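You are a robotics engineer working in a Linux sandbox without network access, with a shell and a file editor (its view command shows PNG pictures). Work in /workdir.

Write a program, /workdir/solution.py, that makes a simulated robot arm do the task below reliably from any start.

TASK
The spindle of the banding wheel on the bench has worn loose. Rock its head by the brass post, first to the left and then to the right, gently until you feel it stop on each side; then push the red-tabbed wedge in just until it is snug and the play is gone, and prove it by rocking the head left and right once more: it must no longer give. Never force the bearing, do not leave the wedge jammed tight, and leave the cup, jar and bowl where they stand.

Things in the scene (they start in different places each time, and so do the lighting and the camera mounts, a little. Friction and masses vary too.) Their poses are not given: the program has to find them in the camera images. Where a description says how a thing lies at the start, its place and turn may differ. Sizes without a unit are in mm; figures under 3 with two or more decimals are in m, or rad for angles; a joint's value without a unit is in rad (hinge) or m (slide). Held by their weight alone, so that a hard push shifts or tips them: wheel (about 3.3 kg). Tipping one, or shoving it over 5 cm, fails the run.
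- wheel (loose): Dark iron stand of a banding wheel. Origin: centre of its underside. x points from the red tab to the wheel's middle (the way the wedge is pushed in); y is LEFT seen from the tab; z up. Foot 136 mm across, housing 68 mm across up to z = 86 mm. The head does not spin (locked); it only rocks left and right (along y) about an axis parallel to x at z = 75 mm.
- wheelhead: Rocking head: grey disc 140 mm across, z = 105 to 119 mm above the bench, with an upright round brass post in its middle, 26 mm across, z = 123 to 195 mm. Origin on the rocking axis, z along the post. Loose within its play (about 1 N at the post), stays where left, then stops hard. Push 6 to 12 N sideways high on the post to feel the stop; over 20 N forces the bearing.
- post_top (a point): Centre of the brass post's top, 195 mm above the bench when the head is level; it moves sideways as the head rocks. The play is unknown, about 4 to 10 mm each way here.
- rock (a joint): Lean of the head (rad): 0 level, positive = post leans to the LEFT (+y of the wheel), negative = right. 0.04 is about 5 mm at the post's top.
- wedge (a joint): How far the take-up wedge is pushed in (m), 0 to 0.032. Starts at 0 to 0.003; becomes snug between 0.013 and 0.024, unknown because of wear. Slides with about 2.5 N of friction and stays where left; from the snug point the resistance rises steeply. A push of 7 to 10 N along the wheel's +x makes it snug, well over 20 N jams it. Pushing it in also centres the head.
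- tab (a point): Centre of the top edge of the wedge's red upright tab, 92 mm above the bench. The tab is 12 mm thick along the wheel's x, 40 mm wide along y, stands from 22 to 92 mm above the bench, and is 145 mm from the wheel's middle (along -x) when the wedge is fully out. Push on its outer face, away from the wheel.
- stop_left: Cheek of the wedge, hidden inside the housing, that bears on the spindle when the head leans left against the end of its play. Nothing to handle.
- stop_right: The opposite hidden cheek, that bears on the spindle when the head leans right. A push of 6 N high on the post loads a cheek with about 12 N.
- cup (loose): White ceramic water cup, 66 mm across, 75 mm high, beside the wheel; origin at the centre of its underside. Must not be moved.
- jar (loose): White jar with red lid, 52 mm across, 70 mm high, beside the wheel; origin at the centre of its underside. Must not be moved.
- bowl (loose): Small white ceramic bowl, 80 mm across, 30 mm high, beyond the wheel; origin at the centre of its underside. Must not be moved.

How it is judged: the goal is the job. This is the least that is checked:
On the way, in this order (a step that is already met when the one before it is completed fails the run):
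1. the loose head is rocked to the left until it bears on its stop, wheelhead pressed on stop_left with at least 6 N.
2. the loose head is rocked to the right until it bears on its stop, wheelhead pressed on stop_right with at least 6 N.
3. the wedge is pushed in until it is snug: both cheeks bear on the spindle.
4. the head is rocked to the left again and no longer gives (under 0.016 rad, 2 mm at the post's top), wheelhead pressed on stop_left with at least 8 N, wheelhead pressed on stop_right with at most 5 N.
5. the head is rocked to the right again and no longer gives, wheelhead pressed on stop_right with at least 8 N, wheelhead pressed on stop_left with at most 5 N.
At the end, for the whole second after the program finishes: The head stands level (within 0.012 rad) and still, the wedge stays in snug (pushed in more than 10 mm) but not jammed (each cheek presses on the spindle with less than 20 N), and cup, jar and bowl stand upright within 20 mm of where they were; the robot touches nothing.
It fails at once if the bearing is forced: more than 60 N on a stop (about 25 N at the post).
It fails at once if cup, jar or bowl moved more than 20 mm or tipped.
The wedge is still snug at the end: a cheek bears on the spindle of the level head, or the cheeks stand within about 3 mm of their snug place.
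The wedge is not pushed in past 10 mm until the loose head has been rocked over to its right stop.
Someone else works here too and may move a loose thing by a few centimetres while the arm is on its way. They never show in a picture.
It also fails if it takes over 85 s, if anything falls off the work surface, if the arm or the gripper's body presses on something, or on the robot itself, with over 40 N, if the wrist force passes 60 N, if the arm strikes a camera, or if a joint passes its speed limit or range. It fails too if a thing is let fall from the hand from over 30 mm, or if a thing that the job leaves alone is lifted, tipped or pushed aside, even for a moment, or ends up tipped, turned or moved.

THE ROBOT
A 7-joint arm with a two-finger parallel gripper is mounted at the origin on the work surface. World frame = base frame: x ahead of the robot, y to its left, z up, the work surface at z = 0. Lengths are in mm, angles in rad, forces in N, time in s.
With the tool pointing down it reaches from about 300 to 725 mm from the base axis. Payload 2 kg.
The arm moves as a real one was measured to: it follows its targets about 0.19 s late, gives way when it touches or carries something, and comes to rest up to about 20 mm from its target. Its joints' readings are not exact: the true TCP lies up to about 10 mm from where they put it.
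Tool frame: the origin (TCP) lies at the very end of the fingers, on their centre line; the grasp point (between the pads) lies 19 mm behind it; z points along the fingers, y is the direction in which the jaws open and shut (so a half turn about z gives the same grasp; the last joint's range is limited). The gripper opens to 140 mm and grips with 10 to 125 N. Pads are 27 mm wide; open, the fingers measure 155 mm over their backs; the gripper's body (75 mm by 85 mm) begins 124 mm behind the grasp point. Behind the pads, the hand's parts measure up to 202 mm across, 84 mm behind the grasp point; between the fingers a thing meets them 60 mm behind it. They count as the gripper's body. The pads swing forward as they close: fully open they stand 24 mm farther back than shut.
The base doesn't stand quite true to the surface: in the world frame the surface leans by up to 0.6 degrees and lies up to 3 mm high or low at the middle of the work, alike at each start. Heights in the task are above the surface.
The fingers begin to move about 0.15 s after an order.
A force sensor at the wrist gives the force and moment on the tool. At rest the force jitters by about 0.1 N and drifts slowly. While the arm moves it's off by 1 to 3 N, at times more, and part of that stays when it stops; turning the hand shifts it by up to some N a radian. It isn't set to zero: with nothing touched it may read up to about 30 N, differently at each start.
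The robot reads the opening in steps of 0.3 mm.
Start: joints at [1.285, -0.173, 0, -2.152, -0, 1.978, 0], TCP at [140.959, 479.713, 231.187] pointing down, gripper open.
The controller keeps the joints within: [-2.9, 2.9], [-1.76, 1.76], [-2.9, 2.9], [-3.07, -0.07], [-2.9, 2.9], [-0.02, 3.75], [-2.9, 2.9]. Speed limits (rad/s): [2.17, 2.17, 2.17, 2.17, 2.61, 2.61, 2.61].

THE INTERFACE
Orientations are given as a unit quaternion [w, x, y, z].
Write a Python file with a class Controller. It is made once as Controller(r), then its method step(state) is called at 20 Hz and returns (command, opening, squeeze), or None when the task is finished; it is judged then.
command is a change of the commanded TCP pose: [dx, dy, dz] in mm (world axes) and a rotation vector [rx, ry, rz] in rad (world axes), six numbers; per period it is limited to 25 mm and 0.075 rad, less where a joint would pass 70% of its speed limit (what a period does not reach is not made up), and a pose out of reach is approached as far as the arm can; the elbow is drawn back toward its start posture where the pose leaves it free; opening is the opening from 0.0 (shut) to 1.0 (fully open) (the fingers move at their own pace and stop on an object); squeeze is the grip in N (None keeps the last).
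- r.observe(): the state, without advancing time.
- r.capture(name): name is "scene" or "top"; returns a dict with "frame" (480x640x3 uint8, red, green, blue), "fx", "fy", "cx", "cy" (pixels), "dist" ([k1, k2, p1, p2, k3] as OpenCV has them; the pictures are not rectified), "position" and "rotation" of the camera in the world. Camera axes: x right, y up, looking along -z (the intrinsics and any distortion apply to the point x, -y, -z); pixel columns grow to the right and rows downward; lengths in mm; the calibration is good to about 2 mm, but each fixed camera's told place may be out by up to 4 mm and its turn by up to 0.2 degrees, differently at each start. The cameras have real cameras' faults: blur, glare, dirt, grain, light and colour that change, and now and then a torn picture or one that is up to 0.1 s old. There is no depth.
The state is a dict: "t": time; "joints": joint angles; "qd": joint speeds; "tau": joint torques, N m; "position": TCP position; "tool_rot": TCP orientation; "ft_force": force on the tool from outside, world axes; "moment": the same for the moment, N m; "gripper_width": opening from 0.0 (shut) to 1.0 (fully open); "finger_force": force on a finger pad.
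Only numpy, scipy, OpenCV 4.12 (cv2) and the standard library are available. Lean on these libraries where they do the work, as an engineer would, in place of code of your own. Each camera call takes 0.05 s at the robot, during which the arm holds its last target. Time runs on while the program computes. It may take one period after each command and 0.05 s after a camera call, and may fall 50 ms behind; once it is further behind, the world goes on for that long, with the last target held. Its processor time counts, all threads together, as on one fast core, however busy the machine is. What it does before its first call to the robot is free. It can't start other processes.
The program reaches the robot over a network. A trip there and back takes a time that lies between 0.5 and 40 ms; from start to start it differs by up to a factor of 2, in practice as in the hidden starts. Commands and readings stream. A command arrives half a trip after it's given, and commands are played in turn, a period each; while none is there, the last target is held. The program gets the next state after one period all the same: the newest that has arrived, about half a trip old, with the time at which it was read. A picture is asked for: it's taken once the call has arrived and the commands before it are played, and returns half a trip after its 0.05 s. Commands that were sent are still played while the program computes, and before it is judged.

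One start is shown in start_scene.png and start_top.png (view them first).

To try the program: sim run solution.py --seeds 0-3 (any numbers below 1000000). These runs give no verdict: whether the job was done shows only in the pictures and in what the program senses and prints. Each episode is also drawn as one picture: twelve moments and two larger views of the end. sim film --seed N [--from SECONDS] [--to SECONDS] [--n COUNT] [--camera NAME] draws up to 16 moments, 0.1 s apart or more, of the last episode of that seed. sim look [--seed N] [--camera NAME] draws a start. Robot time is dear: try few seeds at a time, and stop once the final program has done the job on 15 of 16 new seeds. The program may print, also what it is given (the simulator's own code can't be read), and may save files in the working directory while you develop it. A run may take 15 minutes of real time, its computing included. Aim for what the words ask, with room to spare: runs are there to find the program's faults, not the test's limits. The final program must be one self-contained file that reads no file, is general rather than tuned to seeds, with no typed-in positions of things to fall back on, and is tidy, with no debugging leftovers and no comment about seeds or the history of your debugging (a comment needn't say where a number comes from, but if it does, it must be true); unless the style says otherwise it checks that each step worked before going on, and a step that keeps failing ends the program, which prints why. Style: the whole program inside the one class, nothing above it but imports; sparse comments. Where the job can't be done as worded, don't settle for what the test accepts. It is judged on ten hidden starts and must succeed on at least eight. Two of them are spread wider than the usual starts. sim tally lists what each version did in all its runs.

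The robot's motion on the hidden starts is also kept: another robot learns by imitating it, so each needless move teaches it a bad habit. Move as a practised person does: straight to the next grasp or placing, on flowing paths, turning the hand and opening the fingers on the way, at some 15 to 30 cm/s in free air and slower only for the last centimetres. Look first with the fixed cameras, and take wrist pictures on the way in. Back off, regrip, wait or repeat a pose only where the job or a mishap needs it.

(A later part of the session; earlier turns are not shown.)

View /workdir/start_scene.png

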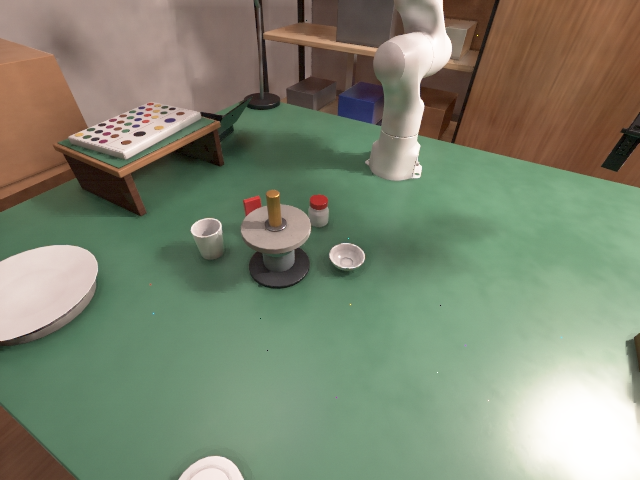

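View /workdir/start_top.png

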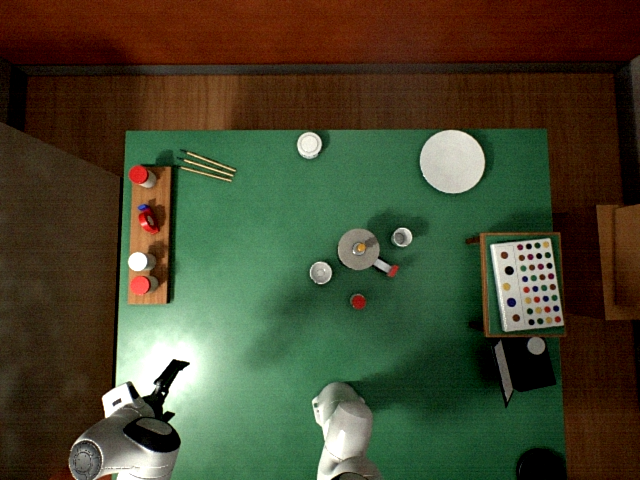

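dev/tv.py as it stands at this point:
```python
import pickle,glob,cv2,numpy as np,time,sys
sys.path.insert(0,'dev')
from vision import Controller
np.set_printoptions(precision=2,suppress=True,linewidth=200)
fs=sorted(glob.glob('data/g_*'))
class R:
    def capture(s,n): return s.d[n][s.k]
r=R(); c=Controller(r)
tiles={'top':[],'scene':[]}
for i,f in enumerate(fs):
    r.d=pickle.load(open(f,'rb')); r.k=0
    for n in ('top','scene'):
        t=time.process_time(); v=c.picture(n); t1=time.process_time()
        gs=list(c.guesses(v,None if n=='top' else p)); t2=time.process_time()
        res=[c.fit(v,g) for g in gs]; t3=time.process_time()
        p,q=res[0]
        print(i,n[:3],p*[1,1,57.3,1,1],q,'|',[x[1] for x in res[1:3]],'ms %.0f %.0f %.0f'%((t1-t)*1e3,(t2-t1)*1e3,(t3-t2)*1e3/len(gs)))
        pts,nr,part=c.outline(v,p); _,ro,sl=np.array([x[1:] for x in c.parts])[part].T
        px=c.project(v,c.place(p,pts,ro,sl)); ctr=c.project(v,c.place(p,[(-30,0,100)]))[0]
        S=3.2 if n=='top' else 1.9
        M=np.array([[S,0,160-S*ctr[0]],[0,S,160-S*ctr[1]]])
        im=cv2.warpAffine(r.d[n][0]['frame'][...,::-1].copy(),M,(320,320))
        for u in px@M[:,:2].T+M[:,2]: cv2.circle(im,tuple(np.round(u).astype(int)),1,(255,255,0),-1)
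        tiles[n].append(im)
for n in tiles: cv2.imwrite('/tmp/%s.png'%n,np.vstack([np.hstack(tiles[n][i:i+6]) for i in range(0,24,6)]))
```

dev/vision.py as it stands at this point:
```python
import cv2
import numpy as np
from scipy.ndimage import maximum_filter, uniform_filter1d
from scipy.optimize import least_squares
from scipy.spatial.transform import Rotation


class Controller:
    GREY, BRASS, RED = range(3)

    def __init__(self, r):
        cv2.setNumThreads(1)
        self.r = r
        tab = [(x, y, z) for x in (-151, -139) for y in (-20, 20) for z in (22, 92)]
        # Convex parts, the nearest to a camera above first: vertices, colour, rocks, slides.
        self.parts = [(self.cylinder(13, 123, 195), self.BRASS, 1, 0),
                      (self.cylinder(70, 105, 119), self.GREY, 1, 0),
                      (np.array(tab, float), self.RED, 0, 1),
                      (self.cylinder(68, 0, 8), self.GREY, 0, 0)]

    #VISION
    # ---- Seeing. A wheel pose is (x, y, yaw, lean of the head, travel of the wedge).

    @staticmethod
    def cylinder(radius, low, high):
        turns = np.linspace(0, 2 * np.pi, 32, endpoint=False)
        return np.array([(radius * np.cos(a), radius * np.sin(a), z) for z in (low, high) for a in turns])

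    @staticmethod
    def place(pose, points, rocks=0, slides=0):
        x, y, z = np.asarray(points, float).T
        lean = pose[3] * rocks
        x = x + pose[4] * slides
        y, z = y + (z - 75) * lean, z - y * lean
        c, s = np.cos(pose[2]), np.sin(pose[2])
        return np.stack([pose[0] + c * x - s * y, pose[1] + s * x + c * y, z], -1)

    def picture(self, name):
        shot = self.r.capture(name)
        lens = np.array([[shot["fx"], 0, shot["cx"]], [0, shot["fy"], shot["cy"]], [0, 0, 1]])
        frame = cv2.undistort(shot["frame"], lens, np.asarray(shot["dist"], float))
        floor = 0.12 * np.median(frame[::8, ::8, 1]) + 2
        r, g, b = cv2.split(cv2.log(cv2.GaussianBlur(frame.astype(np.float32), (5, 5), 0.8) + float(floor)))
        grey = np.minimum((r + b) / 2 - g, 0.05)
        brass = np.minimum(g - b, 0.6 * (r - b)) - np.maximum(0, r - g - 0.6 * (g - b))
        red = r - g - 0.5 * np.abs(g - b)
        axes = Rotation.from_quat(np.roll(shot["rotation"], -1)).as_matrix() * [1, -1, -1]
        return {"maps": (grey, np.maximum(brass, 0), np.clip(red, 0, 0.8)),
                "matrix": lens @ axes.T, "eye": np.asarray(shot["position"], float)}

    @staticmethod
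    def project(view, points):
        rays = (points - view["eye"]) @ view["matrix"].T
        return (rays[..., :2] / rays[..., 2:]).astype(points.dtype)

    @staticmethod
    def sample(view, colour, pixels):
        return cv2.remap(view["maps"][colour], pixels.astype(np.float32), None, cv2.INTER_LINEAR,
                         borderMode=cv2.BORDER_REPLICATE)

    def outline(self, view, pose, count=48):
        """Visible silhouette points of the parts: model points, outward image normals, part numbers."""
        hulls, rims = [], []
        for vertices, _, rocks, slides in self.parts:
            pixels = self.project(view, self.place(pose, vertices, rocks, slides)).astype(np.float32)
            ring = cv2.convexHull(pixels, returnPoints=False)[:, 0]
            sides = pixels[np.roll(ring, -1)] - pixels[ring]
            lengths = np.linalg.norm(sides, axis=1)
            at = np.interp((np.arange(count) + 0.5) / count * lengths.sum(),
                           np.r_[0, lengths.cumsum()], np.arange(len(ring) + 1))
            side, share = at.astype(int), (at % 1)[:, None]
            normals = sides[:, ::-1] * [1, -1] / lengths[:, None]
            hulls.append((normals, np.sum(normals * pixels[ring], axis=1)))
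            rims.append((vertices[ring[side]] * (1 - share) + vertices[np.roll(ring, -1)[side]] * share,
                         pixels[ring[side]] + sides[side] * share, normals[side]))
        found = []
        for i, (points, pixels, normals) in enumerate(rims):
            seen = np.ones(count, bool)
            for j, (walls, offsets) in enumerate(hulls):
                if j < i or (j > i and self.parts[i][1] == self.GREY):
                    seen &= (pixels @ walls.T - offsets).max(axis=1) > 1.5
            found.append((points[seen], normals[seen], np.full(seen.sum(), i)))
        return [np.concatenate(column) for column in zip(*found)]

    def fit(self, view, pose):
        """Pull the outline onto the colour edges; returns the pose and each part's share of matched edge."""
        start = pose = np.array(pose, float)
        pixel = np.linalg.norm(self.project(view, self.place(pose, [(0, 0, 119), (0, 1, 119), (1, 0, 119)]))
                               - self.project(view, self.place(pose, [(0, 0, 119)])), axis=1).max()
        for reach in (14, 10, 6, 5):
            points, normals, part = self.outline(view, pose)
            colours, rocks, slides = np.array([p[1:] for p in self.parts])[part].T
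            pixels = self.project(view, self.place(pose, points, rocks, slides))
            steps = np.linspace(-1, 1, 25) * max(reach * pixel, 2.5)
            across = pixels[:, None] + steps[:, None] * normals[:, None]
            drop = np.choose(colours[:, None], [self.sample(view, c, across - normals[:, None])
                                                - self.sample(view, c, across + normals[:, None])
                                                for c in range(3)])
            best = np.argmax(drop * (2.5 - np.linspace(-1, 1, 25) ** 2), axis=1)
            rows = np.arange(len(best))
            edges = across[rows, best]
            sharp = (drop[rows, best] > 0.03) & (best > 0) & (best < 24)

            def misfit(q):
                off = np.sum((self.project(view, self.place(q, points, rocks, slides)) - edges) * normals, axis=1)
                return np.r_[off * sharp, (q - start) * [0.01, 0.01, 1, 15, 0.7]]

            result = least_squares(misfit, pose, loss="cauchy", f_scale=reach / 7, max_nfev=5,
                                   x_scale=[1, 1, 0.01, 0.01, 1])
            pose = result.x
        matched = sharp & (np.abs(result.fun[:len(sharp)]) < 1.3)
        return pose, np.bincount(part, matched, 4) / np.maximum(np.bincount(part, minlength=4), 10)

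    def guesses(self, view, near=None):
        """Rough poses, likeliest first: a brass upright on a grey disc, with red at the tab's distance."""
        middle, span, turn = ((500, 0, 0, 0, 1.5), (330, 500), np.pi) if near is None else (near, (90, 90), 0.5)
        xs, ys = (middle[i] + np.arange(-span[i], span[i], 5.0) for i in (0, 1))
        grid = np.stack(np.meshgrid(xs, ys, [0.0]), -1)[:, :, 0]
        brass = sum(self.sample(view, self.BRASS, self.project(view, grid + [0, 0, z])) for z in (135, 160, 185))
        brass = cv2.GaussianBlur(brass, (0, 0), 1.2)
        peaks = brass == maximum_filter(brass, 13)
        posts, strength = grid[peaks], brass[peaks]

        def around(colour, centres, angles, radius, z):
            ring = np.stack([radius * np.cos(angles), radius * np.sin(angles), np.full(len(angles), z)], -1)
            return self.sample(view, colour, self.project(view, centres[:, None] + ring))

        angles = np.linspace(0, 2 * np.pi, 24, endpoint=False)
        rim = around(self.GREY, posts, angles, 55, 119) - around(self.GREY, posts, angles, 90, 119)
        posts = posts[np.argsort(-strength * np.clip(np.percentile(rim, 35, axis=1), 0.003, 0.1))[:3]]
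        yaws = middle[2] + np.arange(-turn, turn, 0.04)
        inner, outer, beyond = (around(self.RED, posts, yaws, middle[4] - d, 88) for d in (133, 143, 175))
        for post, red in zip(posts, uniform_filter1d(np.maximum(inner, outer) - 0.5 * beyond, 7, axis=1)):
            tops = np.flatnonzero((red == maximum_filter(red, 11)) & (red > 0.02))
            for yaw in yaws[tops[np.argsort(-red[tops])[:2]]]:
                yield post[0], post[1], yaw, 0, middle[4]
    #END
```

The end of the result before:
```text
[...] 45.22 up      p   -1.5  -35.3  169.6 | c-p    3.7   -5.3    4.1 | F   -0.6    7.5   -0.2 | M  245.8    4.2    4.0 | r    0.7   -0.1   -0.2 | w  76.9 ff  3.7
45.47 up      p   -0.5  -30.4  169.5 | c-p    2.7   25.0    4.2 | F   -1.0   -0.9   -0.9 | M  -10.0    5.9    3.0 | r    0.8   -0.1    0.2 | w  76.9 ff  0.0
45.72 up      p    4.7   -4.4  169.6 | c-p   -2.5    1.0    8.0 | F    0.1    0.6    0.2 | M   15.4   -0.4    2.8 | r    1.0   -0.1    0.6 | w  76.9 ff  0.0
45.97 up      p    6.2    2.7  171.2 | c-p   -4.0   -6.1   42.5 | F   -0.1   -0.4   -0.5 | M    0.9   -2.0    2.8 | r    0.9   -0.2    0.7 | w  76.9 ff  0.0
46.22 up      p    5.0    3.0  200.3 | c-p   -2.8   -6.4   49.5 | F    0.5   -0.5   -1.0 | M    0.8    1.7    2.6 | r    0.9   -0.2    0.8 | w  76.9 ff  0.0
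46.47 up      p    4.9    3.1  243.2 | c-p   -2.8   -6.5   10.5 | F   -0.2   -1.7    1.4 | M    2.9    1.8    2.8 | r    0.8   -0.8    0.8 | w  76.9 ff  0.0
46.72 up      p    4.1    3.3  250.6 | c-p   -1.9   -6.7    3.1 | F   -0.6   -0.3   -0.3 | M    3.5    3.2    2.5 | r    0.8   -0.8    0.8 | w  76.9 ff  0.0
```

```bash
cd /workdir; cat > dev/lean.py <<'E'
import pickle,glob,sys,numpy as np,cv2
sys.path.insert(0,'dev')
from vision import Controller
np.set_printoptions(precision=3,suppress=True,linewidth=200)
log,p,pics=pickle.load(open(sorted(glob.glob('data/e_*'))[-1],'rb'))
class R:
    def capture(s,n): return s.x
r=R(); c=Controller(r); T=[]
for tag,x in pics:
    r.x=x; v=c.picture('scene'); q=np.array([585.2,-47.3,.08,0,25 if tag in('wedge','back2','left2','right2','up') else 4])
    q,s=c.fit(v,q); print(tag,q,s)
    ctr=c.project(v,c.place(p,[(0,0,170)]))[0]; S=5
    im=cv2.warpAffine(x['frame'][...,::-1].copy(),np.array([[S,0,190-S*ctr[0]],[0,S,220-S*ctr[1]]]),(380,440),flags=cv2.INTER_CUBIC)
    cv2.line(im,(190,0),(190,440),(255,255,0)); cv2.putText(im,tag,(5,20),0,.7,(255,255,255),2); T.append(im)
cv2.imwrite('/tmp/z.png',np.vstack([np.hstack(T[:5]),np.hstack(T[5:10])]))
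E
python3 dev/lean.py
```

View /tmp/z.png

```text
 [585.3   -47.251   0.082   0.001   4.431] [0.958 0.885 0.788 1.   ]
hold [585.309 -47.242   0.081   0.002   4.409] [0.958 0.885 0.879 1.   ]
down [585.039 -47.22    0.084  -0.007   4.475] [0.833 0.846 0.758 1.   ]
left [585.147 -46.822   0.082   0.059   4.786] [0.854 0.885 0.697 1.   ]
right [585.725 -46.955   0.083  -0.085   4.049] [0.688 0.769 0.765 0.941]
wedge [585.074 -47.398   0.082  -0.009  24.73 ] [0.979 0.826 0.889 1.   ]
back2 [585.111 -47.325   0.082  -0.013  25.386] [0.854 0.783 0.815 1.   ]
left2 [585.133 -47.09    0.079  -0.003  25.54 ] [0.896 0.913 0.769 1.   ]
right2 [585.494 -47.469   0.077  -0.008  25.264] [0.729 0.87  0.926 0.97 ]
up [585.235 -47.207   0.078  -0.01   25.497] [0.958 0.87  0.926 1.   ]
```

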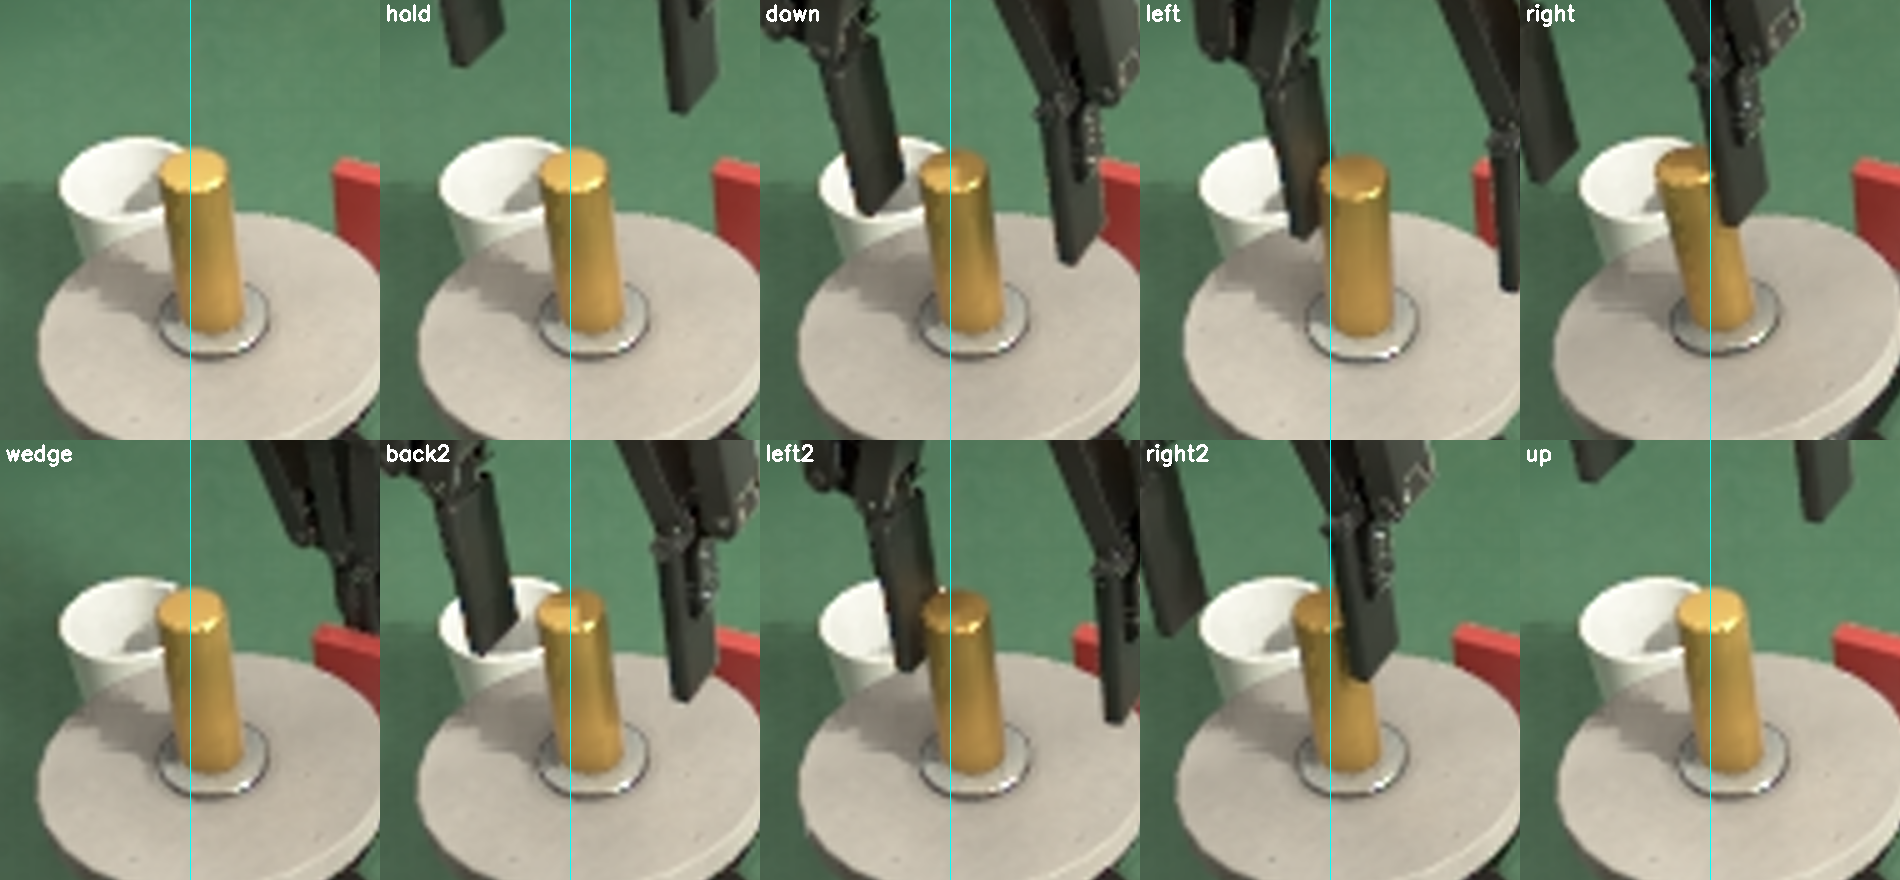

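```bash
cd /workdir; cat > solution.py <<'E'
from itertools import product

import cv2
import numpy as np
from scipy.ndimage import maximum_filter, uniform_filter1d
from scipy.optimize import least_squares
from scipy.spatial.transform import Rotation


class Controller:
    """Rocks the post between the open fingers, pushes the wedge with the shut ones, and rocks again.

    Units are mm, N, s, rad. Routes are in the wheel's frame. A wheel pose is
    (x, y, yaw, lean of the head, travel of the wedge).
    """

    class Mishap(Exception):
        pass

    PERIOD, LAG = 0.05, 0.2
    FAST, SLOW, ACCELERATION, BRAKING = 270, 120, 750, 400
    HOVER_Z, POST_Z, TAB_Z, TAB_STANDOFF = 245, 169, 66, -186
    POST_WIDTH, FULL_GAP, WIDE_GAP, NARROW_GAP = 26, 140, 80, 54
    ROCK_FORCE, WEDGE_FORCE, GRIP = 8.5, 9.0, 125
    HAND_FLEX = 0.27  # mm per N
    MOST_GIVE = 3.0  # from left to right
    TRIES = 3
    GREY, BRASS, RED = range(3)

    def __init__(self, r):
        cv2.setNumThreads(1)
        self.r = r
        tab = np.array(list(product((-151.0, -139.0), (-20, 20), (22, 92))))
        # Post, disc, tab and foot, each hiding those after it: vertices, colour, rocks, slides.
        self.parts = [(self.cylinder(13, 123, 195), self.BRASS, 1, 0),
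                      (self.cylinder(70, 105, 119), self.GREY, 1, 0),
                      (tab, self.RED, 0, 1),
                      (self.cylinder(68, 0, 8), self.GREY, 0, 0)]
        self.state = r.observe()
        self.aim = np.array(self.state["position"], float)
        self.sent = self.aim.copy()
        self.trail = [(self.state["t"], *self.aim)]
        self.velocity, self.trim = np.zeros(3), np.zeros(3)
        self.tare = np.array(self.state["ft_force"], float)
        hand_x = self.matrix(self.state["tool_rot"])[:, 0]
        self.heading = np.arctan2(hand_x[1], hand_x[0])
        self.gap = self.FULL_GAP
        self.seen = self.offset = self.half_turns = self.tab_start = None
        self.looked = 0.0
        self.job = self.work()

    def step(self, state):
        self.state = state
        return next(self.job, None)

    # The job

    def work(self):
        try:
            self.find_wheel()
            yield from self.attempt(self.feel_play)
            for _ in range(self.TRIES):
                yield from self.attempt(self.seat_wedge)
                if (yield from self.attempt(self.prove)):
                    break
            else:
                raise self.Mishap("the head still gives after the wedge was pushed home")
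            print("Done: the wedge is snug and the play is gone.")
        except self.Mishap as why:
            print(f"Stopped: {why}.")
        if self.seen is not None:
            yield from self.rise()

    def attempt(self, stage):
        name = stage.__name__.replace("_", " ")
        for _ in range(self.TRIES):
            try:
                return (yield from stage())
            except self.Mishap as why:
                print(f"Could not {name}: {why}.")
            yield from self.back_off()
            self.check_wheel()
        raise self.Mishap(f"failed {self.TRIES} times to {name}")

    def feel_play(self):
        side = 100 * self.seen[3]
        yield from self.travel([((0, side, self.HOVER_Z), self.FAST, 22, self.WIDE_GAP),
                                ((0, side, self.POST_Z), self.SLOW, 8, self.WIDE_GAP)], watch=True)
        play, middle = yield from self.rock(side, doubt=12)
        if not 2 < play < 30:
            raise self.Mishap(f"{play:.1f} mm between the stops is not the play of this head")
        self.offset[:2] += middle * self.axes()[:2, 1]
        print(f"Loose head: {play:.1f} mm of play.")

    def seat_wedge(self):
        x = self.TAB_STANDOFF + self.seen[4]
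        route = [((x, 0, 140), self.FAST, 24, 0), ((x, 0, self.TAB_Z), self.FAST, 10, 0)]
        if self.aim[2] < 200:
            route = [((0, 0, self.POST_Z), self.SLOW, 16, self.gap),
                     ((-120, 0, self.POST_Z), self.FAST, 55, self.gap)] + route
        yield from self.travel(route, watch=True)
        touch, home = yield from self.press((0, 0, self.TAB_Z), (1, 0, 0), self.WEDGE_FORCE,
                                            clear=x, limit=-112, creep=28, gain=4.5)
        if self.tab_start is None:
            self.tab_start = touch
        pushed = home - self.tab_start - self.HAND_FLEX * self.WEDGE_FORCE
        if pushed < 7:
            raise self.Mishap(f"the wedge went in only {pushed:.1f} mm")
        self.seen[3:] = 0, pushed + 1.5
        print(f"Wedge: firm after {pushed:.1f} mm.")

    def prove(self):
        gap = self.NARROW_GAP
        if self.aim[2] < 200:
            x = self.local(self.state["position"])[0] - 22
            route = [((x, 0, self.TAB_Z), self.SLOW, 12, 0), ((x, 0, 155), self.FAST, 40, 0),
                     ((-60, 0, self.POST_Z), self.FAST, 40, gap), ((0, 0, self.POST_Z), self.FAST, 5, gap)]
        else:
            route = [((0, 0, self.HOVER_Z), self.FAST, 15, gap), ((0, 0, self.POST_Z), self.SLOW, 8, gap)]
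        yield from self.travel(route, watch=True)
        give, _ = yield from self.rock(0, doubt=6)
        if give < -self.MOST_GIVE:
            raise self.Mishap("the fingers met something other than the post")
        print(f"Proof: {give:.1f} mm of play.")
        yield from self.travel([((0, 0, self.POST_Z), self.SLOW, 9, gap)])
        return give < self.MOST_GIVE

    def rock(self, side, doubt):
        """Push the post to its left stop and then to its right; returns the play and its middle."""
        slack = (self.gap - self.POST_WIDTH) / 2
        flex = self.HAND_FLEX * self.ROCK_FORCE
        _, left = yield from self.press((0, 0, self.POST_Z), (0, 1, 0), self.ROCK_FORCE,
                                        clear=side + slack - doubt, limit=slack + 35)
        free = 2 * slack + flex - left
        _, right = yield from self.press((0, 0, self.POST_Z), (0, -1, 0), self.ROCK_FORCE,
                                         clear=free - 2, limit=free + 32)
        return left + right - 2 * (slack + flex), (left - right) / 2

    def rise(self):
        x, y, z = self.local(self.aim)
        yield from self.travel([((x, y, max(z, 235)), self.FAST, 2, self.gap)])

    def back_off(self):
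        self.velocity[:] = 0
        felt = self.force() @ self.axes() * [1, 1, 0]
        away = self.local(self.state["position"]) + 12 * felt / max(np.linalg.norm(felt), 4) + [0, 0, 10]
        yield from self.travel([(away, self.FAST, 8, self.gap)])
        yield from self.rise()

    # Moving and feeling

    def wheel(self):
        return self.seen + self.offset

    def axes(self):
        return Rotation.from_euler("z", self.wheel()[2]).as_matrix()

    def local(self, point):
        return (point - np.r_[self.wheel()[:2], 0]) @ self.axes()

    def force(self):
        return self.state["ft_force"] - self.tare

    def pad_load(self):
        return 2 * self.state["finger_force"]  # the reading is half the load on the two pads together

    def drive(self, wanted, trim_axes, turn_share=0.0, periods=1.0):
        """One command: ease toward the wanted velocity and trim out the arm's sag along the given axes."""
        dt = self.PERIOD * periods
        change = self.axes() @ wanted - self.velocity
        self.velocity += change * min(1, self.ACCELERATION * dt / max(np.linalg.norm(change), 1e-9))
        self.aim = self.aim + self.velocity * dt
        self.trail = self.trail[-12:] + [(self.state["t"] + dt, *self.aim)]
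        times, *tracks = np.array(self.trail).T
        due = [np.interp(self.state["t"] - self.LAG, times, track) for track in tracks]
        if self.pad_load() < 0.5:
            error = np.clip((due - self.state["position"]) @ self.axes(), -8, 8)
            self.trim = np.clip(self.trim + self.axes() @ (0.1 * error * trim_axes), -25, 25)
            if np.linalg.norm(self.force()) < 2.5 or self.state["position"][2] > 215:
                self.tare += 0.1 * self.force()
        move = self.aim + self.trim - self.sent
        move *= min(1, 24 / max(np.linalg.norm(move), 1e-9))
        self.sent += move
        turn = np.clip((self.wheel()[2] + self.half_turns - self.heading) * turn_share, -0.07, 0.07)
        self.heading += turn
        return np.r_[move, 0, 0, turn], self.gap / self.FULL_GAP, self.GRIP

    def travel(self, route, watch=False):
        """Flow through legs of (point, speed, blend radius, finger gap), watching the wheel near the end."""
        leg, after_picture = 0, False
        while leg < len(route):
            point, speed, blend, self.gap = route[leg]
            ahead = point - self.local(self.aim)
            distance = np.linalg.norm(ahead)
            if distance < blend:
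                leg += 1
                continue
            last = leg == len(route) - 1
            if watch and last and (self.pad_load() > 3 or np.linalg.norm(self.force()) > 9):
                raise self.Mishap("the fingers bumped into something on the way in")
            to_go = np.linalg.norm(route[-1][0] - self.local(self.aim))
            look = (watch and 30 < to_go < 260 and self.pad_load() < 0.5
                    and self.state["t"] > self.looked + 0.45)
            # A picture holds the arm's target, so the steps before and after it make up the time.
            periods = 1.7 if look or after_picture else 1.0
            wanted = ahead / distance * min(speed, np.sqrt(2 * self.BRAKING * distance))
            turn_share = np.linalg.norm(self.velocity) * self.PERIOD * periods / max(distance - 30, 25)
            yield self.drive(wanted, np.ones(3), turn_share, periods)
            after_picture = look
            if look and self.check_wheel() and last:
                leg -= 1

    def press(self, through, direction, force, clear, limit, creep=30, gain=6.0):
        """Advance along a line, briskly up to `clear`, until the hand stands still bearing `force`.

        Returns how far along the line the hand first touched and where it came to rest.
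        """
        direction = np.array(direction, float)
        across = 1 - np.abs(direction)
        touch, firm, deadline = None, [], self.state["t"] + 8
        while len(firm) < 5 or firm[-1] - firm[-5] > 0.6:
            felt = self.force() @ self.axes()
            wrist = -felt @ direction
            load = np.clip(self.pad_load(), wrist - 2, wrist + 2)
            at = self.local(self.state["position"]) @ direction
            if np.linalg.norm(felt * across) > 6 + abs(wrist):
                raise self.Mishap("the fingers were pushed from the side")
            if at > limit or self.state["t"] > deadline:
                raise self.Mishap("no firm stop was felt")
            if touch is None and load > 1.5:
                touch = at
            firm = firm + [at] if load > force - 0.8 else []
            room = max(clear - self.local(self.aim) @ direction, 0)
            speed = min(self.SLOW, np.sqrt(creep ** 2 + 2 * self.BRAKING * room))
            if load > 1.5:
                speed = min(creep, gain * (force - load))
            yield self.drive(speed * direction + 6 * across * (through - self.local(self.aim)), across)
        return touch, firm[-1]

    # Seeing

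    def find_wheel(self):
        for _ in range(self.TRIES):
            top, scene = self.picture("top"), self.picture("scene")
            for first, second in ((top, scene), (scene, top)):
                pairs = []
                for guess in self.guesses(first):
                    one = self.fit(first, guess)
                    if self.stand_shows(one[1]):
                        pairs.append((one, self.fit(second, one[0])))
                if not pairs:
                    continue
                one, other = max(pairs, key=lambda pair: pair[0][1][2] + pair[1][1][2])
                if not (self.stand_shows(other[1]) and other[1][2] > 0.4):
                    other = one
                if one[1][2] + other[1][2] > 1.1:
                    self.seen = np.r_[(other if first is top else one)[0][:4], 1.5]
                    self.offset = np.r_[(one[0][:3] + other[0][:3]) / 2 - self.seen[:3], 0, 0]
                    self.choose_half_turn()
                    return
        raise self.Mishap("the cameras do not show the wheel and its tab")

    def choose_half_turn(self):
        """Of the two ways to lay the jaws across the wheel, take the one that is easier on the last joint."""
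        x, y, yaw = self.wheel()[:3]
        joints = self.state["joints"]
        easiest = self.heading + (np.arctan2(y, x) - joints[0] + joints[6]) / 2
        self.half_turns = np.pi * np.round((easiest - yaw) / np.pi)

    def check_wheel(self):
        """Look again and follow the wheel if it has been moved; returns whether it has."""
        view = self.picture("scene")
        self.looked = self.state["t"]
        for guess in [*self.guesses(view, self.seen), self.seen]:
            pose, shares = self.fit(view, guess)
            if self.stand_shows(shares):
                shifted = np.linalg.norm(pose[:2] - self.seen[:2]) > 4
                turned = shares[2] > (0.55 if shifted else 0.8) and abs(pose[2] - self.seen[2]) > 0.05
                if shifted or turned:
                    self.seen[:3] = pose[0], pose[1], pose[2] if turned else self.seen[2]
                    print("The wheel has been moved; following it.")
                return shifted or turned
        return False

    @staticmethod
    def stand_shows(shares):
        post, disc, _, foot = shares
        return post > 0.35 and disc > 0.35 and max(disc, foot) > 0.65

    @staticmethod
    def matrix(quaternion):
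        return Rotation.from_quat(np.roll(quaternion, -1)).as_matrix()

    @staticmethod
    def cylinder(radius, low, high):
        angles = np.linspace(0, 2 * np.pi, 32, endpoint=False)
        return np.array([(radius * np.cos(a), radius * np.sin(a), z) for z in (low, high) for a in angles])

    @staticmethod
    def place(pose, points, rocks=0, slides=0):
        x, y, z = np.asarray(points, float).T
        lean = pose[3] * rocks
        x, y, z = x + pose[4] * slides, y + (z - 75) * lean, z - y * lean
        c, s = np.cos(pose[2]), np.sin(pose[2])
        return np.stack([pose[0] + c * x - s * y, pose[1] + s * x + c * y, z], -1)

    def picture(self, name):
        """A camera's projection, with maps of how grey (not green), brass and red each pixel is."""
        shot = self.r.capture(name)
        lens = np.array([[shot["fx"], 0, shot["cx"]], [0, shot["fy"], shot["cy"]], [0, 0, 1]])
        frame = cv2.undistort(shot["frame"], lens, np.asarray(shot["dist"], float))
        dark = float(0.12 * np.median(frame[::8, ::8, 1]) + 2)
        r, g, b = cv2.split(cv2.log(cv2.GaussianBlur(frame.astype(np.float32), (5, 5), 0.8) + dark))
        grey = np.minimum((r + b) / 2 - g, 0.05)
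        brass = np.minimum(g - b, 0.6 * (r - b)) - np.maximum(0, r - g - 0.6 * (g - b))
        red = r - g - 0.5 * np.abs(g - b)
        return {"maps": (grey, np.maximum(brass, 0), np.clip(red, 0, 0.8)),
                "matrix": lens @ (self.matrix(shot["rotation"]) * [1, -1, -1]).T,
                "eye": np.asarray(shot["position"], float), "focal": shot["fx"]}

    @staticmethod
    def project(view, points):
        rays = (points - view["eye"]) @ view["matrix"].T
        return rays[..., :2] / rays[..., 2:]

    @staticmethod
    def sample(view, colour, pixels):
        return cv2.remap(view["maps"][colour], pixels.astype(np.float32), None, cv2.INTER_LINEAR,
                         borderMode=cv2.BORDER_REPLICATE)

    def guesses(self, view, near=None):
        """Rough poses, likeliest first: brass on a grey disc, and red at the end of a grey bar."""
        middle, span, swing = ((500, 0, 0, 0, 1.5), (330, 500), np.pi) if near is None else (near, (100, 100), 0.5)
        xs, ys = (middle[i] + np.arange(-span[i], span[i], 5.0) for i in (0, 1))
        grid = np.stack(np.meshgrid(xs, ys, [0.0]), -1)[:, :, 0]
        brass = sum(self.sample(view, self.BRASS, self.project(view, grid + [0, 0, z])) for z in (135, 160, 185))
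        brass = cv2.GaussianBlur(brass, (0, 0), 1.2)
        peaks = (brass == maximum_filter(brass, 13)) & (brass > 0.05)
        if not peaks.any():
            return

        def around(colour, centres, angles, radius, z):
            ring = np.stack([radius * np.cos(angles), radius * np.sin(angles), np.full(len(angles), z)], -1)
            return self.sample(view, colour, self.project(view, centres[:, None] + ring))

        posts, angles = grid[peaks], np.linspace(0, 2 * np.pi, 24, endpoint=False)
        disc, bench = (around(self.GREY, posts, angles, radius, 119) for radius in (55, 90))
        contrast = np.clip(np.percentile(disc - bench, 35, axis=1), 0.003, 0.1)
        yaws = middle[2] + np.arange(-swing, swing, 0.04)
        for i in np.argsort(-brass[peaks] * contrast)[:2]:
            post, green = posts[i:i + 1], np.percentile(bench[i], 35)
            inner, outer, beyond = (around(self.RED, post, yaws, middle[4] - d, 88)[0] for d in (133, 143, 175))
            bar = (around(self.GREY, post, yaws, -100, 50)[0] - green) / max(np.median(disc[i]) - green, 0.02)
            red = uniform_filter1d((np.maximum(inner, outer) - 0.5 * beyond) * np.clip(bar, 0.2, 0.7), 7)
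            tops = np.flatnonzero((red == maximum_filter(red, 11)) & (red > max(0.01, 0.25 * red.max())))
            for yaw in yaws[tops[np.argsort(-red[tops])[:2]]] if len(tops) else [middle[2]]:
                yield *post[0, :2], yaw, 0, middle[4]

    def outline(self, view, pose, count=48):
        """Visible silhouette points of the parts: model points, outward image normals, part numbers."""
        hulls, rims, found = [], [], []
        for vertices, _, rocks, slides in self.parts:
            pixels = self.project(view, self.place(pose, vertices, rocks, slides)).astype(np.float32)
            ring = cv2.convexHull(pixels, returnPoints=False)[:, 0]
            after = np.roll(ring, -1)
            sides = pixels[after] - pixels[ring]
            lengths = np.linalg.norm(sides, axis=1)
            normals = sides[:, ::-1] * [1, -1] / lengths[:, None]
            at = np.interp((np.arange(count) + 0.5) / count * lengths.sum(),
                           np.r_[0, lengths.cumsum()], np.arange(len(ring) + 1))
            side, share = at.astype(int), (at % 1)[:, None]
            hulls.append((normals, np.sum(normals * pixels[ring], axis=1)))
            rims.append((vertices[ring[side]] * (1 - share) + vertices[after[side]] * share,
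                         pixels[ring[side]] + sides[side] * share, normals[side]))
        for i, (points, pixels, normals) in enumerate(rims):
            shows = np.ones(count, bool)
            for j, (walls, offsets) in enumerate(hulls):
                if j < i or (j > i and self.parts[i][1] == self.GREY):
                    shows &= (pixels @ walls.T - offsets).max(axis=1) > 1.5
            found.append((points[shows], normals[shows], np.full(shows.sum(), i)))
        return [np.concatenate(column) for column in zip(*found)]

    def fit(self, view, pose):
        """Pull the outline onto the colour edges; returns the pose and each part's share of matched edge."""
        start = pose = np.array(pose, float)
        per_mm = view["focal"] / np.linalg.norm(view["eye"] - [pose[0], pose[1], 119])
        steps = np.linspace(-1, 1, 25)
        for reach in (16, 10, 6, 5):
            points, normals, part = self.outline(view, pose)
            colours, rocks, slides = np.array([p[1:] for p in self.parts])[part].T
            pixels = self.project(view, self.place(pose, points, rocks, slides))
            lines = pixels[:, None] + max(reach * per_mm, 2.5) * steps[:, None] * normals[:, None]
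            drop = np.choose(colours[:, None], [self.sample(view, c, lines - normals[:, None])
                                                - self.sample(view, c, lines + normals[:, None]) for c in range(3)])
            rows, best = np.arange(len(part)), np.argmax(drop * (2.5 - steps ** 2), axis=1)
            edges, sharp = lines[rows, best], (drop[rows, best] > 0.03) & (np.abs(steps[best]) < 1)

            def misfit(trial):
                off = self.project(view, self.place(trial, points, rocks, slides)) - edges
                return np.r_[np.sum(off * normals, axis=1) * sharp, (trial - start) * [0.01, 0.01, 1, 15, 0.7]]

            result = least_squares(misfit, pose, loss="cauchy", f_scale=reach / 7, max_nfev=4,
                                   x_scale=[1, 1, 0.01, 0.01, 1])
            pose = result.x
        matched = sharp & (np.abs(result.fun[:len(part)]) < max(1.0, 2.2 * per_mm))
        return pose, np.bincount(part, matched, 4) / np.maximum(np.bincount(part, minlength=4), 10)
E
cat > dev/tv.py <<'E'
import pickle,glob,cv2,numpy as np,time,sys
sys.path.insert(0,'.')
from solution import Controller
np.set_printoptions(precision=2,suppress=True,linewidth=220)
class R:
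    def capture(s,n): return s.d[n][s.k]
    def observe(s): return s.d['state']
r=R()
for i,f in enumerate(sorted(glob.glob('data/g_*'))):
    r.d=pickle.load(open(f,'rb')); out=[]
    for r.k in range(3):
        c=Controller(r); t=time.process_time(); c.find_wheel(); dt=time.process_time()-t; out.append(c.wheel()[:3]*[1,1,57.3])
    s0=c.seen.copy(); errs=[]
    for k in range(6):
        a=np.random.rand()*6.3; c.seen=s0+np.r_[50*np.cos(a),50*np.sin(a),np.random.uniform(-.3,.3),0,0]
        import io,contextlib
        with contextlib.redirect_stdout(io.StringIO()): c.check_wheel()
        errs.append(np.abs((c.seen-s0)[:3]*[1,1,57.3]))
    txt=''
    for n in ('top','scene'):
        v=c.picture(n); txt+=' | '+n[0]+' '+' '.join('%.0f:%.2f%s'%(p[2]*57.3,q[2],'' if c.stand_shows(q) else 'x') for p,q in [c.fit(v,g) for g in c.guesses(v)])
    print(i,out[0],np.ptp(out,axis=0),'%.0fms'%(dt*1e3),'track',np.max(errs,0),txt)
E
python3 dev/tv.py
```

```text
0 [552.02  74.54  74.92] [0.07 0.04 0.04] 220ms track [0.12 0.09 0.12]  | t 74:0.98 101:0.15x 109:0.23x | s 84:0.06x 129:0.06x 31:0.40x
1 [581.71   1.51  -8.32] [0.27 0.25 0.11] 216ms track [0.13 0.08 0.46]  | t -9:1.00 64:0.25x 68:0.12x | s 30:0.09x 71:0.60x
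2 [657.65 -53.45  19.84] [0.02 0.06 0.13] 188ms track [0.04 0.06 1.59]  | t 20:1.00 85:0.00x 84:0.04x | s 20:0.93 7:0.00x
3 [564.46 102.2   32.24] [0.07 0.08 0.11] 181ms track [ 2.02  2.07 16.97]  | t 33:1.00 -48:0.15x | s 32:1.00 36:0.30x
4 [593.3  -51.21   4.98] [4.16 1.75 0.99] 154ms track [8.19 4.14 0.53]  | t 5:0.90 -19:0.00x | s 5:0.79 100:0.11x 28:0.23x
5 [685.33  -9.35  23.08] [0.29 0.26 0.04] 193ms track [0.08 0.05 0.66]  | t 23:0.90 94:0.04x 100:0.02x | s 24:1.00 62:0.40x 79:0.82x
6 [659.78 232.23  24.11] [0.08 0.06 0.06] 218ms track [0.12 0.09 0.72]  | t 24:0.96 67:0.25x 53:0.00x | s 24:1.00 -43:0.33 75:0.00x
7 [632.64 180.85  27.47] [ 0.58  2.01 54.29] 217ms track [0.07 0.05 2.33]  | t 81:0.60 99:0.25x 56:0.23x | s 46:0.12x 82:0.77 28:0.69
8 [711.57  30.34  39.86] [0.09 0.32 0.17] 164ms track [1.25 0.12 2.55]  | t 39:0.98 -59:0.25x | s 40:1.00 29:0.31x 128:0.19x
9 [605.45  93.87  54.82] [7.31 0.58 0.31] 187ms track [1.31 1.05 3.84]  | t 55:1.00 -4:0.60 91:0.21x | s 34:0.50x 76:0.00x 121:0.15x 86:0.04x
10 [561.38 125.95  21.82] [0.21 0.2  0.08] 162ms track [0.07 0.05 0.05]  | t 23:1.00 63:0.31x | s 21:1.00 -48:0.25 63:0.40x
11 [705.67  86.79   8.39] [0.1  0.12 0.1 ] 208ms track [0.05 0.06 0.05]  | t 9:0.98 59:0.12x 137:0.12x | s 8:0.97 67:0.35x 132:0.17x
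12 [675.67  92.28  39.02] [0.2  0.43 0.38] 151ms track [ 0.09  0.12 16.91]  | t 40:0.88 72:0.19x | s 39:1.00 78:0.03x 31:0.00x
13 [668.93 217.25  21.57] [0.54 0.06 0.27] 134ms track [0.16 0.09 0.8 ]  | t 22:0.92 61:0.25x | s 21:0.93 104:0.17x 56:0.00x
14 [685.13 -91.1   37.43] [0.06 0.42 0.12] 158ms track [0.06 0.09 1.6 ]  | t 37:0.83 44:0.00x | s 38:1.00 38:0.20x 71:0.20x
15 [643.61 216.55  18.82] [0.17 0.1  0.1 ] 153ms track [0.12 0.16 0.51]  | t 19:1.00 18:0.00x | s 18:0.93 -39:0.42 67:0.00x 24:0.05x
16 [598.95  11.47  49.95] [0.4  0.16 0.18] 158ms track [0.03 0.09 0.1 ]  | t 49:0.94 64:0.27x | s -13:0.45 50:0.96 55:0.00x 24:0.11x
17 [633.1   38.54  34.  ] [0.21 0.82 0.23] 138ms track [0.9  3.43 1.55]  | t 34:1.00 68:0.00x | s 35:1.00 -0:0.00x
18 [576.2  -56.    31.89] [0.09 0.09 0.2 ] 176ms track [ 0.25  0.25 15.84]  | t 31:0.83 59:0.21x | s 33:1.00 -41:0.25 54:0.40x 100:0.05x
19 [655.72 216.26   5.63] [0.07 0.28 0.16] 220ms track [0.14 0.07 0.05]  | t 6:0.90 110:0.29x 72:0.17x | s 5:1.00 -57:0.27 42:0.20x
20 [650.19 119.92   5.15] [0.05 0.16 0.05] 123ms track [0.07 0.09 1.49]  | t 6:0.98 68:0.04x | s 2:0.00x 131:0.00x 1:0.00x
21 [674.09  44.75  -5.23] [0.08 0.15 0.08] 201ms track [21.36 45.21 14.27]  | t -6:0.98 60:0.10x 131:0.08x | s -5:0.58 0:0.00x
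22 [662.64 127.16   4.15] [0.05 0.25 0.1 ] 197ms track [0.04 0.05 2.17]  | t 4:0.96 67:0.25x 65:0.25x | s 4:0.72 -11:0.00x
23 [583.19 129.68  56.65] [0.38 0.02 0.18] 252ms track [0.08 0.09 0.04]  | t 56:1.00 -1:0.60 121:0.40x 127:0.25x | s -4:0.67 57:0.62 -2:0.00x
```

```bash
cd /workdir; python3 - <<'E'
s=open('solution.py').read()
a=s.index("    def find_wheel"); b=s.index("    def choose_half_turn")
s=s[:a]+'''    def find_wheel(self):
        """The top camera tells the tab from the jar's lid; the scene camera keeps sight of the wheel later."""
        for _ in range(self.TRIES):
            top, scene = self.picture("top"), self.picture("scene")
            above = next((pose for pose, tab in self.matches(top) if tab > 0.4), None)
            if above is not None:
                aside, tab = self.best_match(scene, above)
                if aside is None:
                    aside = above.copy()
                if tab < 0.5 or abs(aside[2] - above[2]) > 0.15:
                    aside[2] = above[2]
                break
        else:
            aside, tab = self.best_match(scene)
            if tab < 0.8:
                raise self.Mishap("the cameras do not show the wheel and its tab")
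            above = aside
        self.seen = np.r_[aside[:4], 1.5]
        self.offset = np.r_[(above - aside)[:3] / 2, 0, 0]
        self.choose_half_turn()

'''+s[b:]
a=s.index("        for guess in [*self.guesses(view, self.seen)"); b=s.index("    @staticmethod\n    def stand_shows")
s=s[:a]+'''        pose, shares = self.fit(view, self.seen)
        if self.stand_shows(shares) and np.linalg.norm(pose[:2] - self.seen[:2]) < 4:
            return False
        pose, tab = self.best_match(view, self.seen)
        if pose is None or np.linalg.norm(pose[:2] - self.seen[:2]) < 4:
            return False
        self.seen[:3] = pose[0], pose[1], pose[2] if tab > 0.5 else self.seen[2]
        print("The wheel has been moved; following it.")
        return True

    def matches(self, view, near=None):
        """Fitted poses in which the stand shows, each with the matched share of the tab's outline."""
        for guess in self.guesses(view, near):
            pose, shares = self.fit(view, guess)
            if self.stand_shows(shares):
                yield pose, shares[2]

    def best_match(self, view, near=None):
        best = None, -1
        for pose, tab in self.matches(view, near):
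            if tab > best[1]:
                best = pose, tab
            if tab > 0.8:
                break
        return best

'''+s[b:]
s=s.replace("np.percentile(disc - bench, 35, axis=1)","np.median(disc - bench, axis=1)")
s=s.replace("for i in np.argsort(-brass[peaks] * contrast)[:2]:","for i in np.argsort(-brass[peaks] * contrast)[:4 if near is None else 1]:")
s=s.replace('''            for yaw in yaws[tops[np.argsort(-red[tops])[:2]]] if len(tops) else [middle[2]]:
''','''            likely = list(yaws[tops[np.argsort(-red[tops])[:2]]])
            if near is not None and len(likely) > 1 and abs(likely[0] - likely[1]) < 0.45:
                likely.insert(0, np.mean(likely))  # the post may split the tab in two
            for yaw in likely + ([] if near is None else [near[2]]):
''')
s=s.replace("for reach in (16, 10, 6, 5):","for reach in (22, 12, 7, 5):")
s=s.replace("f_scale=reach / 7","f_scale=max(0.7, reach * per_mm / 3)")
open('solution.py','w').write(s)
E
python3 dev/tv.py
```

```text
0 [552.03  74.7   74.95] [0.05 0.02 0.04] 164ms track [0.06 0.04 0.07]  | t 74:0.98 99:0.19x 106:0.00x 65:0.17x | s 76:0.83 19:0.17 66:0.00x 129:0.10x 104:0.00x 31:0.40x
1 [581.69   1.55  -8.27] [0.1  0.34 0.1 ] 180ms track [0.16 0.13 0.13]  | t -8:1.00 68:0.23x 65:0.25x 65:0.21x 95:0.19x -15:0.46x | s -9:0.74 40:0.00x 131:0.17x 60:0.50x
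2 [657.72 -53.41  19.78] [0.06 0.06 0.06] 151ms track [0.04 0.1  0.07]  | t 19:1.00 -64:0.19x 99:0.04x 91:0.06x 70:0.00x | s 20:0.96 6:0.00x 148:0.06x 50:0.31x
3 [564.55 102.07  32.14] [0.1  0.19 0.13] 137ms track [0.22 0.21 2.03]  | t 33:1.00 -47:0.15x 67:0.27x 67:0.25x 61:0.15x | s 32:1.00 80:0.00x 145:0.06x 70:0.33x 114:0.15x 31:0.36x
4 [589.26 -49.26   4.89] [0.1  0.51 0.77] 142ms track [0.09 0.17 0.11]  | t 5:0.94 -69:0.27x | s 5:0.79 15:0.00x 147:0.06x
5 [685.31  -9.23  22.97] [0.26 0.11 0.03] 125ms track [0.08 0.07 0.04]  | t 22:0.90 78:0.00x 100:0.02x 65:0.23x 66:0.25x | s 23:1.00 68:0.20x 80:0.70x 42:0.10x 69:0.60x
6 [659.88 232.3   24.15] [0.06 0.09 0.03] 124ms track [0.1  0.03 0.02]  | t 25:0.96 -59:0.12x 67:0.25x 53:0.00x 61:0.23x | s 24:1.00 -41:0.44 36:0.00x -133:0.19x 137:0.10x -42:0.33x 63:0.00x
7 [633.43 178.92  81.89] [0.35 0.79 0.05] 170ms track [0.09 0.07 0.1 ]  | t 81:0.60 99:0.25x 55:0.21x 9:0.06x 133:0.17x | s 83:0.79 28:0.73 44:0.00x 39:0.20x 77:0.46x -149:0.19x 149:0.04x
8 [711.55  30.3   39.79] [0.16 0.31 0.09] 105ms track [0.03 0.04 0.02]  | t 39:0.96 116:0.35x -58:0.23x 62:0.17x 94:0.29x | s 40:1.00 -285:0.00x 129:0.19x 55:0.38x 45:0.10x 48:0.20x
9 [598.22  93.18  55.03] [0.06 0.29 0.33] 132ms track [0.08 0.06 0.05]  | t 55:1.00 -4:0.62 101:0.25x 60:0.06x 160:0.10x | s -8:0.58 55:0.81 43:0.00x 84:0.03x 71:0.10x 75:0.00x 156:0.10x
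10 [561.51 125.89  21.78] [0.03 0.28 0.09] 121ms track [0.07 0.05 0.03]  | t 23:1.00 -79:0.19x 68:0.00x | s 21:1.00 -42:0.29 84:0.29x 127:0.10x 63:0.40x -138:0.00x -151:0.00x
11 [705.86  86.79   8.34] [0.08 0.15 0.14] 130ms track [0.07 0.05 0.03]  | t 9:0.98 -53:0.10x 60:0.10x 133:0.10x | s 8:1.00 52:0.00x 22:0.00x 361:0.00x 149:0.06x 64:0.38x 131:0.08x
12 [675.7   92.4   39.05] [0.14 0.47 0.26] 138ms track [ 0.17  0.08 16.81]  | t 40:0.94 61:0.00x | s 39:1.00 58:0.00x 30:0.20x 72:0.20x 38:0.00x
13 [669.02 217.13  21.54] [0.54 0.12 0.1 ] 138ms track [0.03 0.05 0.04]  | t 22:0.96 70:0.02x 106:0.06x 92:0.19x | s 21:1.00 104:0.15x 36:0.24x 42:0.05x 43:0.00x 27:0.00x
14 [685.   -91.12  37.49] [0.1  0.3  0.03] 131ms track [0.03 0.13 0.05]  | t 37:0.81 63:0.27x 64:0.27x 91:0.04x 99:0.04x | s 38:1.00 43:0.10x 59:0.10x 31:0.00x 147:0.25x 39:0.00x
15 [643.79 216.58  18.87] [0.15 0.14 0.04] 122ms track [0.08 0.05 0.03]  | t 19:1.00 150:0.00x 63:0.23x -80:0.38x | s 18:1.00 -39:0.44 70:0.00x 24:0.05x 149:0.06x -9:0.00x
16 [599.02  11.44  49.95] [0.42 0.31 0.11] 97ms track [0.09 0.03 0.03]  | t 50:0.92 64:0.29x | s -13:0.48 50:1.00 56:0.20x 24:0.11x 36:0.20x 153:0.04x 74:0.00x
17 [633.43  37.03  34.44] [0.08 0.14 0.05] 94ms track [0.15 0.03 0.07]  | t 34:1.00 -85:0.38x 68:0.00x | s 35:1.00 53:0.14x 32:0.09x 139:0.08x -185:0.42x
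18 [576.31 -56.    31.87] [0.12 0.12 0.19] 100ms track [ 0.2   0.06 16.21]  | t 31:0.83 58:0.17x 68:0.08x 125:0.00x | s 33:1.00 -32:0.27 70:0.00x 97:0.06x 24:0.00x 140:0.10x 49:0.18x
19 [655.75 216.49   5.75] [0.09 0.07 0.06] 87ms track [0.08 0.05 0.03]  | t 6:0.90 -66:0.21x 110:0.27x 71:0.10x | s 5:1.00 -53:0.31 41:0.20x 42:0.00x -31:0.42x
20 [650.27 119.9    5.01] [0.02 0.04 0.02] 89ms track [0.09 0.08 0.08]  | t 6:0.98 70:0.00x 111:0.27x 71:0.21x | s 4:0.90 34:0.00x 146:0.08x 24:0.04x 68:0.00x
21 [674.16  44.66  -5.37] [0.09 0.12 0.05] 117ms track [0.05 0.09 0.06]  | t -5:0.98 66:0.15x 126:0.06x 66:0.31x 24:0.10x 39:0.15x 31:0.15x | s -5:0.63 55:0.00x 12:0.16x 109:0.08x 13:0.06x
22 [662.67 127.17   4.17] [0.12 0.2  0.14] 110ms track [0.05 0.12 0.09]  | t 4:0.94 118:0.27x 107:0.27x 67:0.23x 66:0.25x -57:0.00x -154:0.12x | s 4:0.69
23 [583.2  129.77  56.78] [0.24 0.06 0.13] 152ms track [0.06 0.04 0.14]  | t 56:1.00 -1:0.60 118:0.04x 125:0.08x 65:0.27x 60:0.00x 106:0.27x 76:0.12x | s -4:0.67 57:0.65 148:0.08x 87:0.03x 133:0.08x 25:0.00x
```

```bash
cd /workdir; cat > dev/wrap.txt <<'E'


Base = Controller
class Controller(Base):
    def __init__(s, r):
        s.log=[]; s.tag='start'; s.pics=[]; s.notes=[]
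        s.shots=[]; 
        class Rr:
            observe=r.observe
            def capture(_,n):
                x=r.capture(n); s.shots.append((s.state['t'],n,x)); return x
        Base.__init__(s, Rr())
    def press(s,through,d,*a,**k):
        s.tag='P%d%d'%(d[0],d[1]); t=s.state['t']; n=len(s.log)
        o=yield from Base.press(s,through,d,*a,**k)
        L=s.log[n:]
        print('  %s t %.1f-%.1f touch %.1f rest %.1f peak %.1f end %.1f wrist %.1f'%(s.tag,t,s.state['t'],*o,max(2*x['finger_force'] for x in L),s.pad_load(),-s.force()@s.axes()@d), s.local(s.state['position']).round(1))
        s.tag='move'; return o
    def check_wheel(s):
        a=s.seen.copy(); o=Base.check_wheel(s)
        if o: print('  moved t %.2f'%s.state['t'],s.local(s.state['position']).round(),(s.seen-a).round(2))
        return o
    def find_wheel(s):
        Base.find_wheel(s); print('  wheel',s.wheel().round(2).tolist(),'off',s.offset[:3].round(2).tolist())
    def step(s,st):
        o=Base.step(s,st)
        s.log.append(dict(st,cmd=s.sent.copy(),aim=s.aim.copy(),tag=s.tag,tare=s.tare.copy()))
        if o is None:
            import pickle,time
            if s.seen is not None:
                p,q=s.fit(s.picture('scene'),s.seen); print('  end view: change',(p-s.seen).round(3).tolist(),q.round(2))
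            pickle.dump((s.log,s.wheel(),s.shots),open('/workdir/data/e_%d.pkl'%time.time_ns(),'wb'))
        return o
E
cat solution.py dev/wrap.txt > dev/logged.py; time sim run dev/logged.py --seeds 1-4
```

```text
seed 1: stopped at 0.00 s: the program stopped with an error, or used up its computing time (0.0 s)
  peaks (forces smoothed over 0.04 s; joint_speed as a share of its limit): {'wrist_N': 0.0, 'joint_speed': 0.0}
  printed:
    Traceback (most recent call last):
      File "/workdir/dev/logged.py", line 436, in __init__
        Base.__init__(s, Rr())
        ~~~~~~~~~~~~~^^^^^^^^^
      File "/workdir/dev/logged.py", line 39, in __init__
        self.state = r.observe()
                     ~~~~~~~~~^^
    TypeError: make.<locals>.<lambda>() takes 0 positional arguments but 1 was given
seed 2: stopped at 0.00 s: the program stopped with an error, or used up its computing time (0.0 s)
  peaks (forces smoothed over 0.04 s; joint_speed as a share of its limit): {'wrist_N': 0.0, 'joint_speed': 0.0}
  printed:
    Traceback (most recent call last):
      File "/workdir/dev/logged.py", line 436, in __init__
        Base.__init__(s, Rr())
        ~~~~~~~~~~~~~^^^^^^^^^
      File "/workdir/dev/logged.py", line 39, in __init__
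        self.state = r.observe()
                     ~~~~~~~~~^^
    TypeError: make.<locals>.<lambda>() takes 0 positional arguments but 1 was given
seed 3: stopped at 0.00 s: the program stopped with an error, or used up its computing time (0.0 s)
  peaks (forces smoothed over 0.04 s; joint_speed as a share of its limit): {'wrist_N': 0.0, 'joint_speed': 0.0}
  printed:
    Traceback (most recent call last):
      File "/workdir/dev/logged.py", line 436, in __init__
        Base.__init__(s, Rr())
        ~~~~~~~~~~~~~^^^^^^^^^
      File "/workdir/dev/logged.py", line 39, in __init__
        self.state = r.observe()
                     ~~~~~~~~~^^
    TypeError: make.<locals>.<lambda>() takes 0 positional arguments but 1 was given
seed 4: stopped at 0.00 s: the program stopped with an error, or used up its computing time (0.0 s)
  peaks (forces smoothed over 0.04 s; joint_speed as a share of its limit): {'wrist_N': 0.0, 'joint_speed': 0.0}
  printed:
    Traceback (most recent call last):
      File "/workdir/dev/logged.py", line 436, in __init__
        Base.__init__(s, Rr())
        ~~~~~~~~~~~~~^^^^^^^^^
      File "/workdir/dev/logged.py", line 39, in __init__
        self.state = r.observe()
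                     ~~~~~~~~~^^
    TypeError: make.<locals>.<lambda>() takes 0 positional arguments but 1 was given
4 run

real	0m4.475s
user	0m0.044s
sys	0m0.008s
```

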